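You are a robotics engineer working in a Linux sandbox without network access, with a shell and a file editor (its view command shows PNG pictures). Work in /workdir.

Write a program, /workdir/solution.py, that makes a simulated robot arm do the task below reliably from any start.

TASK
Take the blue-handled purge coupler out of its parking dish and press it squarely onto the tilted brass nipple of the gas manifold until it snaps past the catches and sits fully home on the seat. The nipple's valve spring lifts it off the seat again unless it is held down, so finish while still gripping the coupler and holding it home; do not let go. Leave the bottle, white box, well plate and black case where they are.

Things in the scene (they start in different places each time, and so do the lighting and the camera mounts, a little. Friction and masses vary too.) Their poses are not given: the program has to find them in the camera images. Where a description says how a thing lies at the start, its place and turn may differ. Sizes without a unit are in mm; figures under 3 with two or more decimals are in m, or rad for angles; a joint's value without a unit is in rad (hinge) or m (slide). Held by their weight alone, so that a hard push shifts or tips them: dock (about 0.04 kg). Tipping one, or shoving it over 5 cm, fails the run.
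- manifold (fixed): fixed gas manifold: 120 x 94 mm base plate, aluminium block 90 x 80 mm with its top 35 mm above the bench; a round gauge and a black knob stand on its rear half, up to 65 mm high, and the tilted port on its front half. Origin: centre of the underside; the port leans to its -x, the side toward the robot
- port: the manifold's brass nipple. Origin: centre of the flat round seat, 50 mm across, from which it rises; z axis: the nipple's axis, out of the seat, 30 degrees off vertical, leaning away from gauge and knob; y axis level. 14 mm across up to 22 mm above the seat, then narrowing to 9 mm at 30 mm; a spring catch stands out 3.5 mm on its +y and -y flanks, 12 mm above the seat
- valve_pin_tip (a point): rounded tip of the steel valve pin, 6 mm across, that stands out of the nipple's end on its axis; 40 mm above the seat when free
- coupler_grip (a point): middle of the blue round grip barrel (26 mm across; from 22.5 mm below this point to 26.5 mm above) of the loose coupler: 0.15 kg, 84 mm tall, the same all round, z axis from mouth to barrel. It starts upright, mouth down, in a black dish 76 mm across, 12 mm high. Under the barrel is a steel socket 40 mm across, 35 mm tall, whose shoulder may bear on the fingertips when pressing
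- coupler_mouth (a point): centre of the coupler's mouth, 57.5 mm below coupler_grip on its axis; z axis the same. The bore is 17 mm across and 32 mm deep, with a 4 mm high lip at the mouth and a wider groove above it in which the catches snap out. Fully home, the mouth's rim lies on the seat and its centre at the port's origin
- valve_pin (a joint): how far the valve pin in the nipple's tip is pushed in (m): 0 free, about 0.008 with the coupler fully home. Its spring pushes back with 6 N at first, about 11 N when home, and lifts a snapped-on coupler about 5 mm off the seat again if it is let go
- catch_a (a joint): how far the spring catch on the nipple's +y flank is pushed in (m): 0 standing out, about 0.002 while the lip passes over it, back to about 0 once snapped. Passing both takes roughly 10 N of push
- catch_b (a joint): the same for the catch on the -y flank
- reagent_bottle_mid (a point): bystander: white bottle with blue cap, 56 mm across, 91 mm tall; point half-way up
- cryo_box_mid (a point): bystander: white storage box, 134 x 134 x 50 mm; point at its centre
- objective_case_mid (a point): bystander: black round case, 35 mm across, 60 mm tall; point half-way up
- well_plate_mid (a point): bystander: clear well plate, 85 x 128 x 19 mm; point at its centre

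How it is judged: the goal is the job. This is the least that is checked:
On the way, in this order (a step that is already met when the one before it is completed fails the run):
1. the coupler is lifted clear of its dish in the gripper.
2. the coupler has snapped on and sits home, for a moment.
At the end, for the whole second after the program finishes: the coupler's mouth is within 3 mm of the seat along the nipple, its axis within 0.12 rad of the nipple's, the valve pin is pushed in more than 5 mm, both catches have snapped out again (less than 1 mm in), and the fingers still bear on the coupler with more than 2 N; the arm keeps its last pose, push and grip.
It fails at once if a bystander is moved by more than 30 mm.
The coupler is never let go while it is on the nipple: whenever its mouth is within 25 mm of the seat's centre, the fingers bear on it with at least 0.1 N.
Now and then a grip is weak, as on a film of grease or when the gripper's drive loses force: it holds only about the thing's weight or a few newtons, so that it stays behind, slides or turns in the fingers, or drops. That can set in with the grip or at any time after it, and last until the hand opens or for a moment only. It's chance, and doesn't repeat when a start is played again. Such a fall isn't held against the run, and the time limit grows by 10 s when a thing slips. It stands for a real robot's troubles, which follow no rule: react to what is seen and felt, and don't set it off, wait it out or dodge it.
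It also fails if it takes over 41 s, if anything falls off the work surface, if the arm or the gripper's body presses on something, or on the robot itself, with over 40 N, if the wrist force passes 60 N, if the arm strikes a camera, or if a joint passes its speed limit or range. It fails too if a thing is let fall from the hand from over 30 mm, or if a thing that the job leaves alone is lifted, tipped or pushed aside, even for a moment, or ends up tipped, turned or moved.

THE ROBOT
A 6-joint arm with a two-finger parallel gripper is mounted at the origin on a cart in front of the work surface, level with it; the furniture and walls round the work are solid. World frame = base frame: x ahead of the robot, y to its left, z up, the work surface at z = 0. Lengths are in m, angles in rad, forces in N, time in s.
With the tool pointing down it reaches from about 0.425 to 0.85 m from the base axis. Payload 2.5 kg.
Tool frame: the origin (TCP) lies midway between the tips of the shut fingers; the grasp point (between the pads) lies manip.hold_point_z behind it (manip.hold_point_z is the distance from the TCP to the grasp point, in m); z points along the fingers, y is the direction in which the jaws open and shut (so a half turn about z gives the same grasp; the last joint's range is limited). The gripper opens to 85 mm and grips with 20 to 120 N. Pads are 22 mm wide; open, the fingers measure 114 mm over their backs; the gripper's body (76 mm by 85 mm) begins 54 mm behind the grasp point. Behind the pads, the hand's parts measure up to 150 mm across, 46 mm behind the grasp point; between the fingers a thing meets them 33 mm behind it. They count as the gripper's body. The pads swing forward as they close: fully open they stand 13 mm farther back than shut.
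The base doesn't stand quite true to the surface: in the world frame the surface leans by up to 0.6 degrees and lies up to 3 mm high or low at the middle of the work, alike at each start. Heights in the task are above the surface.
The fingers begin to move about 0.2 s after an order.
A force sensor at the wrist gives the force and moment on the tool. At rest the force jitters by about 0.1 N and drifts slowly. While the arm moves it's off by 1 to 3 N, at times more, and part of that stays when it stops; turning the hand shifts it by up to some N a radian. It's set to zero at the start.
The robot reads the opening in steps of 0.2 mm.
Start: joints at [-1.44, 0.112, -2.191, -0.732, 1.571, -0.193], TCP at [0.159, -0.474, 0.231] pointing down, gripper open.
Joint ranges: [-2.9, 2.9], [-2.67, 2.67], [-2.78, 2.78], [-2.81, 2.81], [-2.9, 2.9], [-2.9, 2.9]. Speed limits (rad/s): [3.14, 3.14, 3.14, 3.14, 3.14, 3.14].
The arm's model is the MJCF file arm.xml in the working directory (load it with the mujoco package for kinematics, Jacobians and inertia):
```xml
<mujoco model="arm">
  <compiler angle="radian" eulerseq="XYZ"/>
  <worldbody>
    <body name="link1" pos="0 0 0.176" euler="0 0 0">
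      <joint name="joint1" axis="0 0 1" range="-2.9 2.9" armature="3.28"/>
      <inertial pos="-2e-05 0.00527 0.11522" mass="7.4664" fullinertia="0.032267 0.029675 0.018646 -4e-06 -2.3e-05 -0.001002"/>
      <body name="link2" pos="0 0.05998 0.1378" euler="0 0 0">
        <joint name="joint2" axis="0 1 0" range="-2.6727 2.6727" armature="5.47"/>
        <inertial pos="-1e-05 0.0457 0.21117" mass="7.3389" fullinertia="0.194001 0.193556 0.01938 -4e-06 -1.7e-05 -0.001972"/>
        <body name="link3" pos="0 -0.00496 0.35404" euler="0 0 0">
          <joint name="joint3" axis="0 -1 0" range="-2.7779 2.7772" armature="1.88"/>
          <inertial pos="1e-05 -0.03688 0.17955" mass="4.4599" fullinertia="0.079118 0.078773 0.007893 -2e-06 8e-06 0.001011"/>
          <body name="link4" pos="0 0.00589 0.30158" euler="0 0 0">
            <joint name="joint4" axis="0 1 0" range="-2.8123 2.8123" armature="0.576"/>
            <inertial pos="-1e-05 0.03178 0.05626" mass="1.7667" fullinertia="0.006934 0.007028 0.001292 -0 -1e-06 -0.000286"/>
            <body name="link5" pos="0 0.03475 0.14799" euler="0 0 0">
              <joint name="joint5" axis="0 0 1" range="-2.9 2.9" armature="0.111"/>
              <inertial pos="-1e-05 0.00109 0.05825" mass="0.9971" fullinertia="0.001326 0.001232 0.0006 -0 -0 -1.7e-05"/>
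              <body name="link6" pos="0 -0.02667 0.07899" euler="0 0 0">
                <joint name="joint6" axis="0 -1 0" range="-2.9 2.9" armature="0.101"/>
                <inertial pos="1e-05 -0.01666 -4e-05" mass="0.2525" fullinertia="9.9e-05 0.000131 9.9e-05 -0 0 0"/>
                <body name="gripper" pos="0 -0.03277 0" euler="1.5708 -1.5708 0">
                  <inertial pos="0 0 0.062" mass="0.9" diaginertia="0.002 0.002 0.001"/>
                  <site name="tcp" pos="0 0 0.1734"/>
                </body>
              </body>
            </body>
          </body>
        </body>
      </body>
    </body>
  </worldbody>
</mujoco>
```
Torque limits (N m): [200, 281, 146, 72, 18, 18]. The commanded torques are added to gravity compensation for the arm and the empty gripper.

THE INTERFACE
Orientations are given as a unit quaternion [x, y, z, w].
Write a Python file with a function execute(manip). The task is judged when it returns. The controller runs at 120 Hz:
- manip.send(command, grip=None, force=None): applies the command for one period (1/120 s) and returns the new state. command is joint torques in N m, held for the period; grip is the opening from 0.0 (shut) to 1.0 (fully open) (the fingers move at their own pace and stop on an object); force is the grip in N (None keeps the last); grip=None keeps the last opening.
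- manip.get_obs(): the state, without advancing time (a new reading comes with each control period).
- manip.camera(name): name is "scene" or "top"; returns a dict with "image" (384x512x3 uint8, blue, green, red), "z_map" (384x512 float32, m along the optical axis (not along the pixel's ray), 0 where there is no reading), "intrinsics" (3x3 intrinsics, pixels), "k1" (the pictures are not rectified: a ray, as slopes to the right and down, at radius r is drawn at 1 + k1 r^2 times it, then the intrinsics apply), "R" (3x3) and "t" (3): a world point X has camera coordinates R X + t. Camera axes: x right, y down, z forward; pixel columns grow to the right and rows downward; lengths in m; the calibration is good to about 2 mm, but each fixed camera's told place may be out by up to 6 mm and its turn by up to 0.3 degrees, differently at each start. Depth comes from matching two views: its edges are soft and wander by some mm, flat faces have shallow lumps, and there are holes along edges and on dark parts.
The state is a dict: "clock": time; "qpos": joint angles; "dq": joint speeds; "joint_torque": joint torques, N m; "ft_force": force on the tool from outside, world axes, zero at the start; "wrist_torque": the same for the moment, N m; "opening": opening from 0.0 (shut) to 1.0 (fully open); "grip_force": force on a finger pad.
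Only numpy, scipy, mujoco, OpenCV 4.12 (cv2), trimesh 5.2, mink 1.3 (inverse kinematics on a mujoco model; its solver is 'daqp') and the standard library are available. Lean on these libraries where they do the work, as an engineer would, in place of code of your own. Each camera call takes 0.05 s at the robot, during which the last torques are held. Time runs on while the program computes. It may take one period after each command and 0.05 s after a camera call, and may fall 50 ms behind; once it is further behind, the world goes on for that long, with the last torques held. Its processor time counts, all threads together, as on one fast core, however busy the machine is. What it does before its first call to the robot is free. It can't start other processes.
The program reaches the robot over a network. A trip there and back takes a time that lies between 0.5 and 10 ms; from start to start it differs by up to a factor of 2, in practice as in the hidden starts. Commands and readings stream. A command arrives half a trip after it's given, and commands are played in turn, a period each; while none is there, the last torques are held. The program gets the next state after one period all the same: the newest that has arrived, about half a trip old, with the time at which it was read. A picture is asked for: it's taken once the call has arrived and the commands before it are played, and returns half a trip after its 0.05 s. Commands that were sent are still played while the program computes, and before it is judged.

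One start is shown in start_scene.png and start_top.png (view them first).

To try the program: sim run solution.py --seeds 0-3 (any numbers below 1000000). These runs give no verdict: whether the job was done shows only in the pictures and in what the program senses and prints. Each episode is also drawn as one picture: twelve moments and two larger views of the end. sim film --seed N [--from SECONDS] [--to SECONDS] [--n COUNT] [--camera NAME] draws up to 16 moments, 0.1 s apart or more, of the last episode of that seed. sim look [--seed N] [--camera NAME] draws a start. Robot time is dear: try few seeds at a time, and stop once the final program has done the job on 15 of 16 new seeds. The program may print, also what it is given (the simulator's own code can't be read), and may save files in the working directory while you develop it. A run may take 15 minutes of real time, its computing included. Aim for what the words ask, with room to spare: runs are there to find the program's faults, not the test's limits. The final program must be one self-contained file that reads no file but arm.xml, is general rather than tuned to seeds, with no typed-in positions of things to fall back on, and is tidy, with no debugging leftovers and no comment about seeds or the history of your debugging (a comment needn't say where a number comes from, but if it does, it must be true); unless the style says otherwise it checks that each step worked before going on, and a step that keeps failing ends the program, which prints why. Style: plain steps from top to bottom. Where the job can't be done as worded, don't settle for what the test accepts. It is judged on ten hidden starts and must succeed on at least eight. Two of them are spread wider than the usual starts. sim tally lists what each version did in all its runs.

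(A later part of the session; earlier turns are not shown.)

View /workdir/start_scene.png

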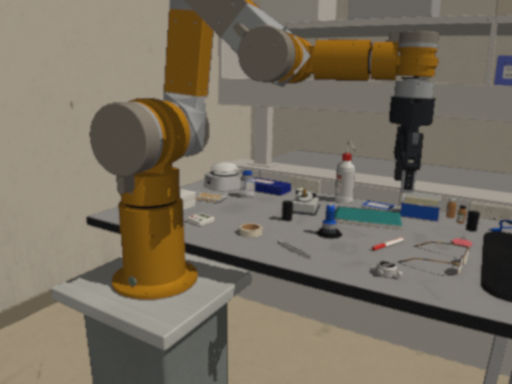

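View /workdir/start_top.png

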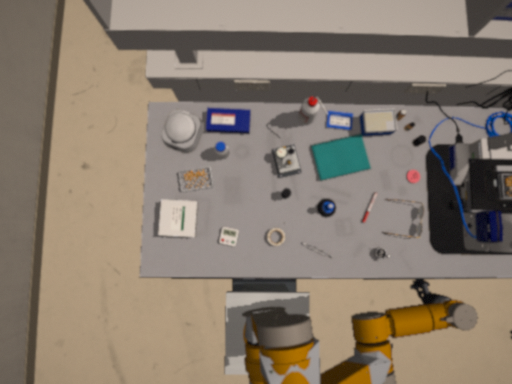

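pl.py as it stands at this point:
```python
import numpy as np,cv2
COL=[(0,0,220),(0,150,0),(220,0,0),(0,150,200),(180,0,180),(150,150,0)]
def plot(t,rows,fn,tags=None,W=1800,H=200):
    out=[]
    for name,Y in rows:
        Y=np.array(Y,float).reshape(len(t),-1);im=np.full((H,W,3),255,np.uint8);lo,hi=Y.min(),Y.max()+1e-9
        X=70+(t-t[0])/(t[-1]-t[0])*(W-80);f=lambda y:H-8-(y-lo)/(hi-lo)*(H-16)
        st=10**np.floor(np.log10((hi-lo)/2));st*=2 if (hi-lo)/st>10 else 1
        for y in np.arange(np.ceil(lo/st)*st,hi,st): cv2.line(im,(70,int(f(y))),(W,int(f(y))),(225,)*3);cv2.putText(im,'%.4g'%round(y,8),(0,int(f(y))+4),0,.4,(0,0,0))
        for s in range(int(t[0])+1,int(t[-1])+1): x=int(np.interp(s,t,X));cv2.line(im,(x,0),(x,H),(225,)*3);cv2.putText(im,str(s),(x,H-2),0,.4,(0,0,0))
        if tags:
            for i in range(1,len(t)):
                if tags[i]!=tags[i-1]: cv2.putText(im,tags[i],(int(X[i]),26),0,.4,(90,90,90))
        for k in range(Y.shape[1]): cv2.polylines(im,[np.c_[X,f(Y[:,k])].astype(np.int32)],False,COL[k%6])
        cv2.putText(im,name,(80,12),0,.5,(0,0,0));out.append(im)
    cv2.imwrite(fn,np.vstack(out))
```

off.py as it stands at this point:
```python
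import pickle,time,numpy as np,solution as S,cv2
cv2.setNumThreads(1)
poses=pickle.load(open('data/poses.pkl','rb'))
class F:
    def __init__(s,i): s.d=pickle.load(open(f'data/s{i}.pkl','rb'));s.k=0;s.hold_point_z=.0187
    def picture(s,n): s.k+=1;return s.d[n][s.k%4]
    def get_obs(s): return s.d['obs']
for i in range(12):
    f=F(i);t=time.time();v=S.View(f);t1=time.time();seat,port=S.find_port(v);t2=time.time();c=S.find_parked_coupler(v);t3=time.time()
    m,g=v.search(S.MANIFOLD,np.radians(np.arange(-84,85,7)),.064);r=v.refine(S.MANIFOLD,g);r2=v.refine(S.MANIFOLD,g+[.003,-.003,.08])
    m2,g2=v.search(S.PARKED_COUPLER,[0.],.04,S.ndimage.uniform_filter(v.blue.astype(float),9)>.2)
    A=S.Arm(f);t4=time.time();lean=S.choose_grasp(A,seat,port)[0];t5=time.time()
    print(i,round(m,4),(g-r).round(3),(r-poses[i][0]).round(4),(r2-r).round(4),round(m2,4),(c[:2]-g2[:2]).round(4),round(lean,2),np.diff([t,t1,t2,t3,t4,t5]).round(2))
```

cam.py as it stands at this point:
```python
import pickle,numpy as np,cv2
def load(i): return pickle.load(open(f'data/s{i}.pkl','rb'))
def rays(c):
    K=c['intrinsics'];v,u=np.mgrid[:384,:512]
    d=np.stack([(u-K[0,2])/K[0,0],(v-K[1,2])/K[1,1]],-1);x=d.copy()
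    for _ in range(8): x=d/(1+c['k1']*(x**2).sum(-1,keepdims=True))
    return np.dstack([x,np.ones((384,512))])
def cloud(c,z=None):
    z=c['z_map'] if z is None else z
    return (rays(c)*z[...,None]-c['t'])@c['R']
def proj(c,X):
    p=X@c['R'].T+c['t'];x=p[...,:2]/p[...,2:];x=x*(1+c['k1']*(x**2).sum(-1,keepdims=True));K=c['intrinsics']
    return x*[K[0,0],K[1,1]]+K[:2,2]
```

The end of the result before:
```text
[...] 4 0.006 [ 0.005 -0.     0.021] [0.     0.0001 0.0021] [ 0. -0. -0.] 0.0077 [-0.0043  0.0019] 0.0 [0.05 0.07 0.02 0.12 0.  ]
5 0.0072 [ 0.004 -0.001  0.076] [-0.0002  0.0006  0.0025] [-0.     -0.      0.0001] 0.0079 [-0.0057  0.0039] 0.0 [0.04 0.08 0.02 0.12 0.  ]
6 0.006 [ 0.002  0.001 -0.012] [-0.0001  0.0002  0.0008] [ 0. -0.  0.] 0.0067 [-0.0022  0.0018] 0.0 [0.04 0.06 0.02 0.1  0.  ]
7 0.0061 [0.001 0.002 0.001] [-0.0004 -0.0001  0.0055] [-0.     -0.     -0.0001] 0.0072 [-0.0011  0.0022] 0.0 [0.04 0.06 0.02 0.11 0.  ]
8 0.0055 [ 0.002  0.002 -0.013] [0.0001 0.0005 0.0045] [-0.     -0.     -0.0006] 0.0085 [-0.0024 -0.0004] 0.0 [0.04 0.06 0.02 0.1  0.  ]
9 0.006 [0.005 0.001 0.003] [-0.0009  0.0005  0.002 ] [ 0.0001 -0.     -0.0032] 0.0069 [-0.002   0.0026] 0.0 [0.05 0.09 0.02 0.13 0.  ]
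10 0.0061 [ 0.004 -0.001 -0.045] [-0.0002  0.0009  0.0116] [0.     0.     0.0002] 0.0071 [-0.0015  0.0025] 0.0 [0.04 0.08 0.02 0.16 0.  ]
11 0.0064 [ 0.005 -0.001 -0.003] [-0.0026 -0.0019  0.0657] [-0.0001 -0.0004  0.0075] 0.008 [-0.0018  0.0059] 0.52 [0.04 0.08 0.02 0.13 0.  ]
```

```bash
cd /workdir; cat > tail.py <<'E'

_execute=execute
def execute(manip):
    import pickle,sys
    L=[];shots=[];step=Arm.step;pic=Arm.picture
    def s(self,*a,**k):
        step(self,*a,**k);f=sys._getframe(1)
        while f.f_code.co_name in ('glide','wait','mean_wrench','tare','brake','move','feel','p','set_gap') and f.f_back.f_code.co_name!='execute': f=f.f_back
        L.append(dict(self.state,p=self.point,R=self.axes,F=self.force,M=self.moment,tau=self.torque,eq=self.target-self.state['qpos'],tag=f.f_code.co_name))
    def p(self,n):
        shots.append(pic(self,n));return shots[-1]
    Arm.step=s;Arm.picture=p
    try: _execute(manip)
    finally:
        k='%06d'%int(abs(shots[0]['t'][0])*1e6);print('log',k)
        pickle.dump((L,shots),open(f'data/e{k}.pkl','wb'))
E
cat > lp.py <<'E'
from pl import *;import pickle,sys
L,pics=pickle.load(open(f'data/e{sys.argv[1]}.pkl','rb'));a,b=map(float,sys.argv[2:4]);L=[l for l in L if a<l['clock']<b];g=lambda k:np.array([l[k] for l in L]);t=g('clock')
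R=L[-1]['R'];p=(g('p')-L[-1]['p'])@R*1e3
plot(t,[('lat',np.clip(p[:,:2],-8,8)),('ax',np.clip(-p[:,2],-10,70)),('z',g('p')[:,2]*1e3),('eq',g('eq')*1e3),('Flat',(g('F')@R)[:,:2]),('Fax',-(g('F')@R)[:,2]),('M',np.clip(g('M')@R,-1,1)),('open',g('opening')*85),('gf',g('grip_force'))],'pics/a.png',list(g('tag')),H=170)
E
cat solution.py tail.py > dev.py; sim run dev.py --seeds 1-3
```

```text
seed 1: ran (17.74 s, 0.21 s of it while the program computed)
  peaks (forces smoothed over 0.04 s; joint_speed as a share of its limit): {'wrist_N': 39.74, 'joint_speed': 0.76}
  printed:
    seen [ 0.4695 -0.2803 -0.0013] [0.5472 0.1365 0.0543] 0.0 0.2333
    probe [-0.0029 -0.0048  0.078 ] 4.5333
    probe [ 0.0037 -0.0087  0.078 ] 7.5083
    shift [ 0.0037 -0.0087  0.0023] 9.9833
    hover 12.925
    end [-0.0012  0.0006  0.0003] [-0.7  0.6 28.9] 16.3833
    log 034349
seed 2: ran (17.32 s, 0.23 s of it while the program computed)
  peaks (forces smoothed over 0.04 s; joint_speed as a share of its limit): {'wrist_N': 39.63, 'joint_speed': 0.76}
  printed:
    seen [ 0.4903 -0.1682  0.0017] [0.5183 0.1258 0.0554] 0.0 0.2417
    probe [-0.0015 -0.0044  0.078 ] 4.85
    probe [-0.0059 -0.0029  0.078 ] 7.3333
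    shift [-0.0059 -0.0029  0.0004] 9.925
    hover 12.525
    end [-0.0014  0.0031  0.001 ] [-0.9 -0.  29.1] 15.9583
    log 045617
seed 3: ran (16.76 s, 0.23 s of it while the program computed)
  peaks (forces smoothed over 0.04 s; joint_speed as a share of its limit): {'wrist_N': 40.84, 'joint_speed': 0.76}
  printed:
    seen [ 0.4876 -0.1805  0.0016] [0.5942 0.0495 0.0531] 0.0 0.2333
    probe [0.0013 0.0036 0.078 ] 4.45
    probe [-0.001   0.0044  0.078 ] 7.025
    shift [-0.001   0.0044  0.0005] 9.6167
    hover 12.1667
    end [-0.0008  0.0003  0.0027] [-0.7  0.3 28.6] 15.3833
    log 036018
seed 1 drawn, picture: /workdir/pics/film_19_1.png
seed 2 drawn, picture: /workdir/pics/film_19_2.png
seed 3 drawn, picture: /workdir/pics/film_19_3.png
3 run
```

```bash
cd /workdir; python3 lp.py 045617 12 18; cp pics/a.png pics/b.png;python3 lp.py 045617 2 12.5
```

View /workdir/pics/b.png

View /workdir/pics/a.png

View /workdir/pics/film_19_2.png

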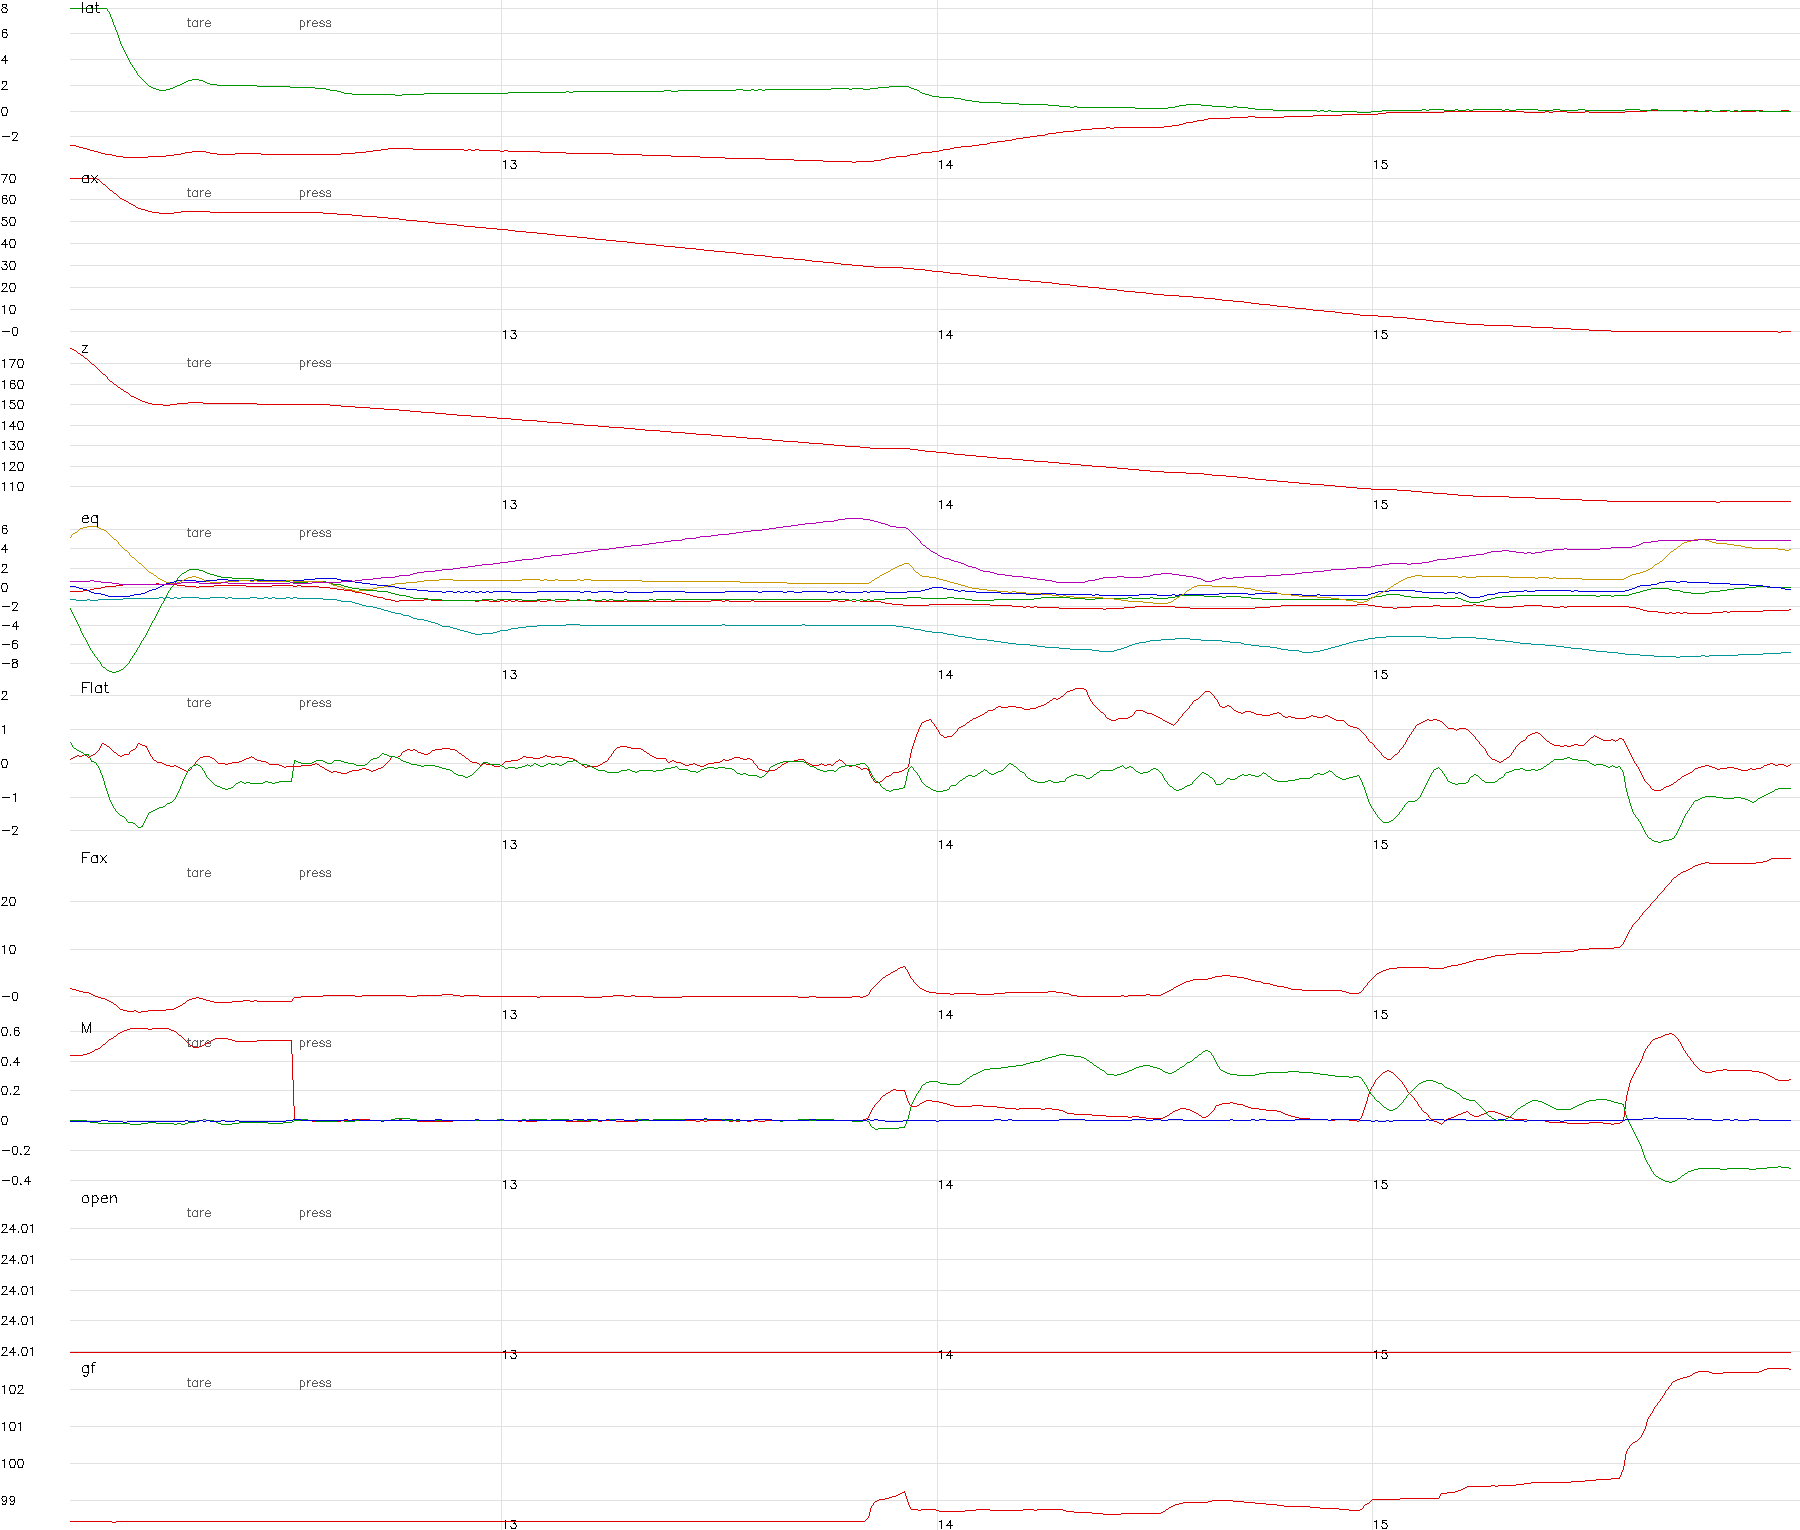

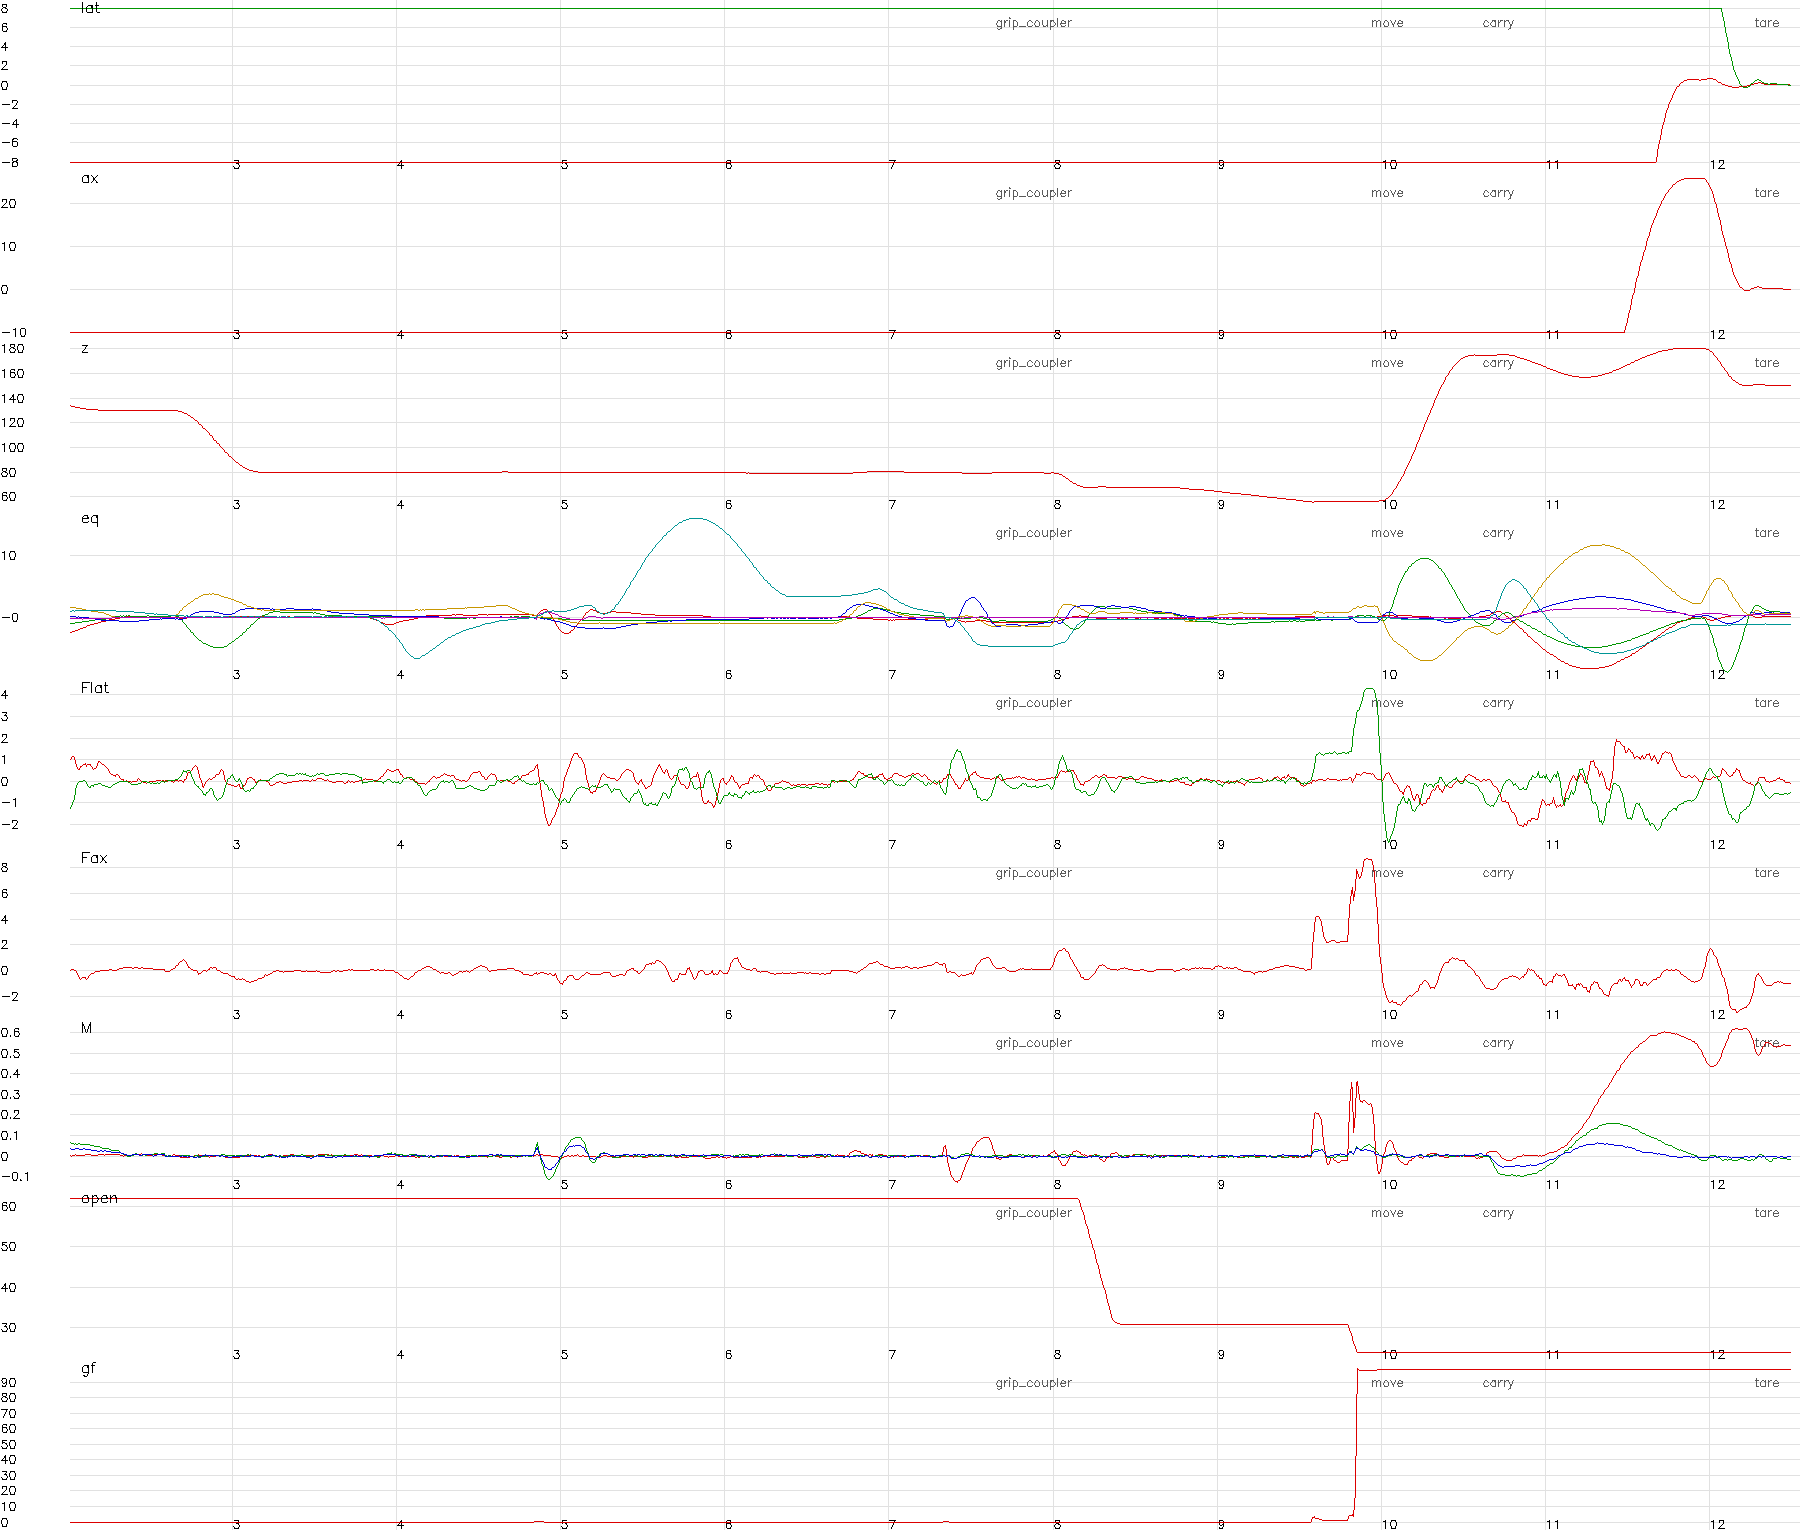

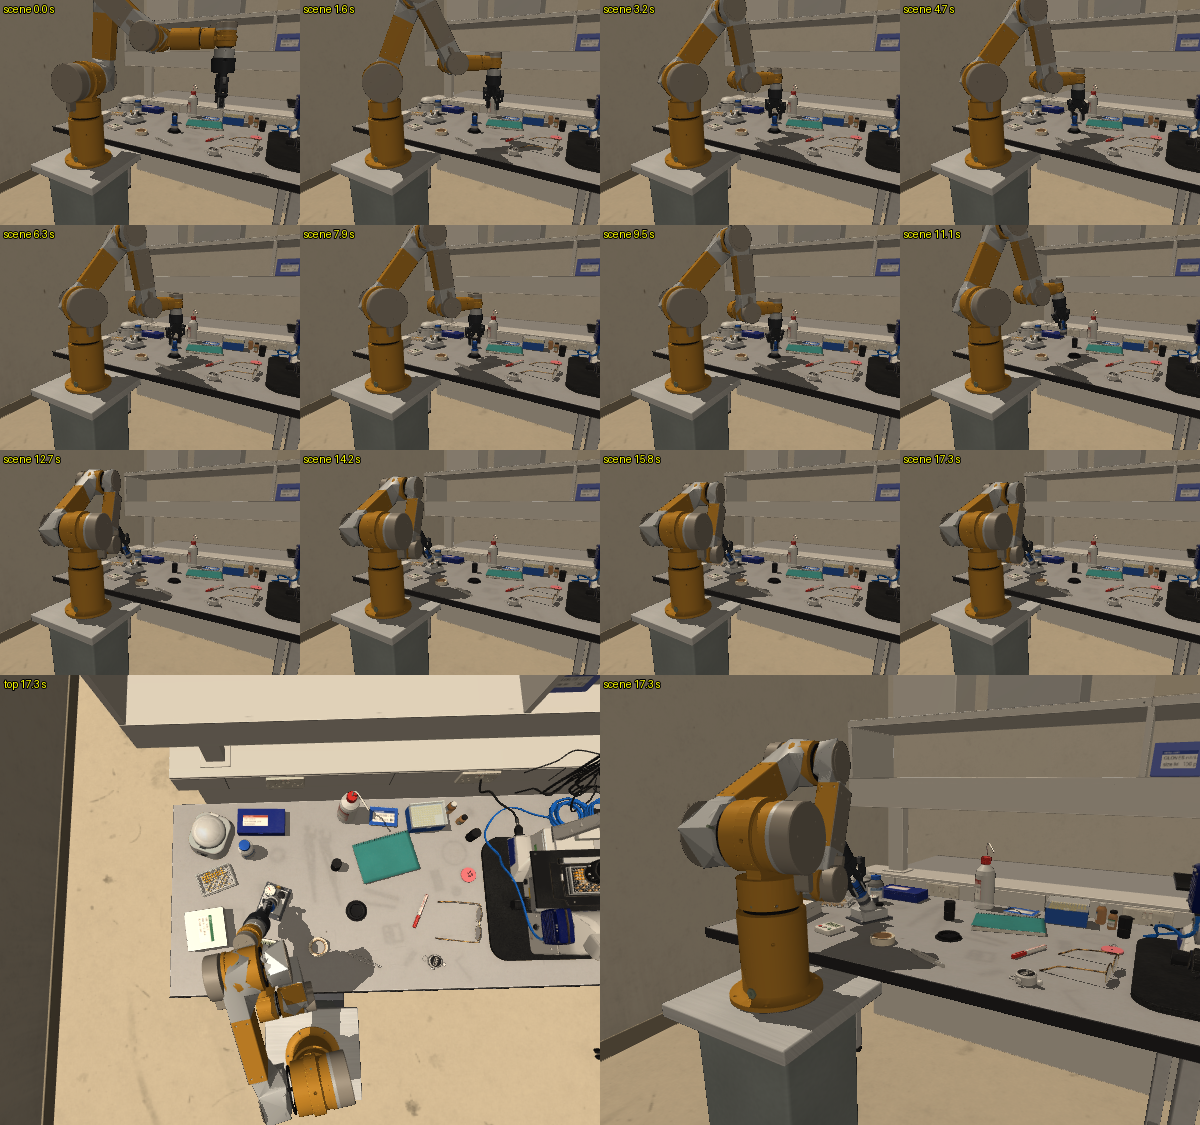

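```bash
cd /workdir; cat > off2.py <<'E'
import pickle,time,numpy as np,solution as S,cv2
poses=pickle.load(open('data/poses.pkl','rb'))
class F:
    def __init__(s,i): s.d=pickle.load(open(f'data/s{i}.pkl','rb'));s.k=0;s.hold_point_z=.0187
    def picture(s,n): s.k+=1;return s.d[n][s.k%4]
def draw(v,model,pose,idx,n=22,f=10):
    o,A=v.frame(*pose);c=v.project(o[None]+[0,0,.03])[0].astype(int)
    im=cv2.resize(v.image[c[1]-n:c[1]+n,c[0]-n:c[0]+n],None,fx=f,fy=f,interpolation=cv2.INTER_CUBIC);im=np.clip(im*230/im.max(),0,255).astype(np.uint8)
    for k in idx:
        uv=(v.project(model[k]@A.T+o)-c+n+.5)*f-.5;cv2.polylines(im,[cv2.convexHull(uv.astype(np.int32))],True,(0,0,255))
    return im
if __name__=='__main__':
  R=[]
  for i in (11,2,10,3):
    v=S.View(F(i));m,g=v.search(S.MANIFOLD,np.radians(np.arange(-84,85,7)),.064);r=v.refine(S.MANIFOLD,g);r2=v.refine(S.MANIFOLD,g,1,3);print(r,r2-r,poses[i][0]-r)
    c=S.find_parked_coupler(v)
    R.append(np.vstack([draw(v,S.MANIFOLD,r,[]),draw(v,S.MANIFOLD,r,(0,3,5,6,8,9)),draw(v,S.MANIFOLD,r2,(0,3,5,6,8,9)),draw(v,S.PARKED_COUPLER,c[:2],(0,2,4,5),11*2-8,15)[:420].repeat(1,0)[:, :420].copy() if 0 else cv2.resize(draw(v,S.PARKED_COUPLER,c[:2],(0,2,4,5),14,16),(440,440))]))
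  cv2.imwrite('pics/a.png',np.hstack(R))
E
python3 off2.py
```

View /workdir/pics/a.png

```text
[ 0.48295863  0.04889307 -0.36344235] [ 0.00110608  0.00451392 -0.09976874] [ 0.00258442  0.00193224 -0.06572363]
[ 0.5297785   0.12222825 -0.35757603] [ 0.00058237  0.00166339 -0.00356966] [ 0.00132776 -0.00015488 -0.01316182]
[ 0.60408666 -0.07888898 -0.32188021] [-0.0003327  -0.00038378  0.00271122] [ 0.00024644 -0.00089021 -0.01156805]
[0.60626278 0.0506548  0.07257274] [-1.49801047e-04 -1.87249024e-05  1.72675919e-03] [ 0.00054792 -0.00035098 -0.00984585]
```

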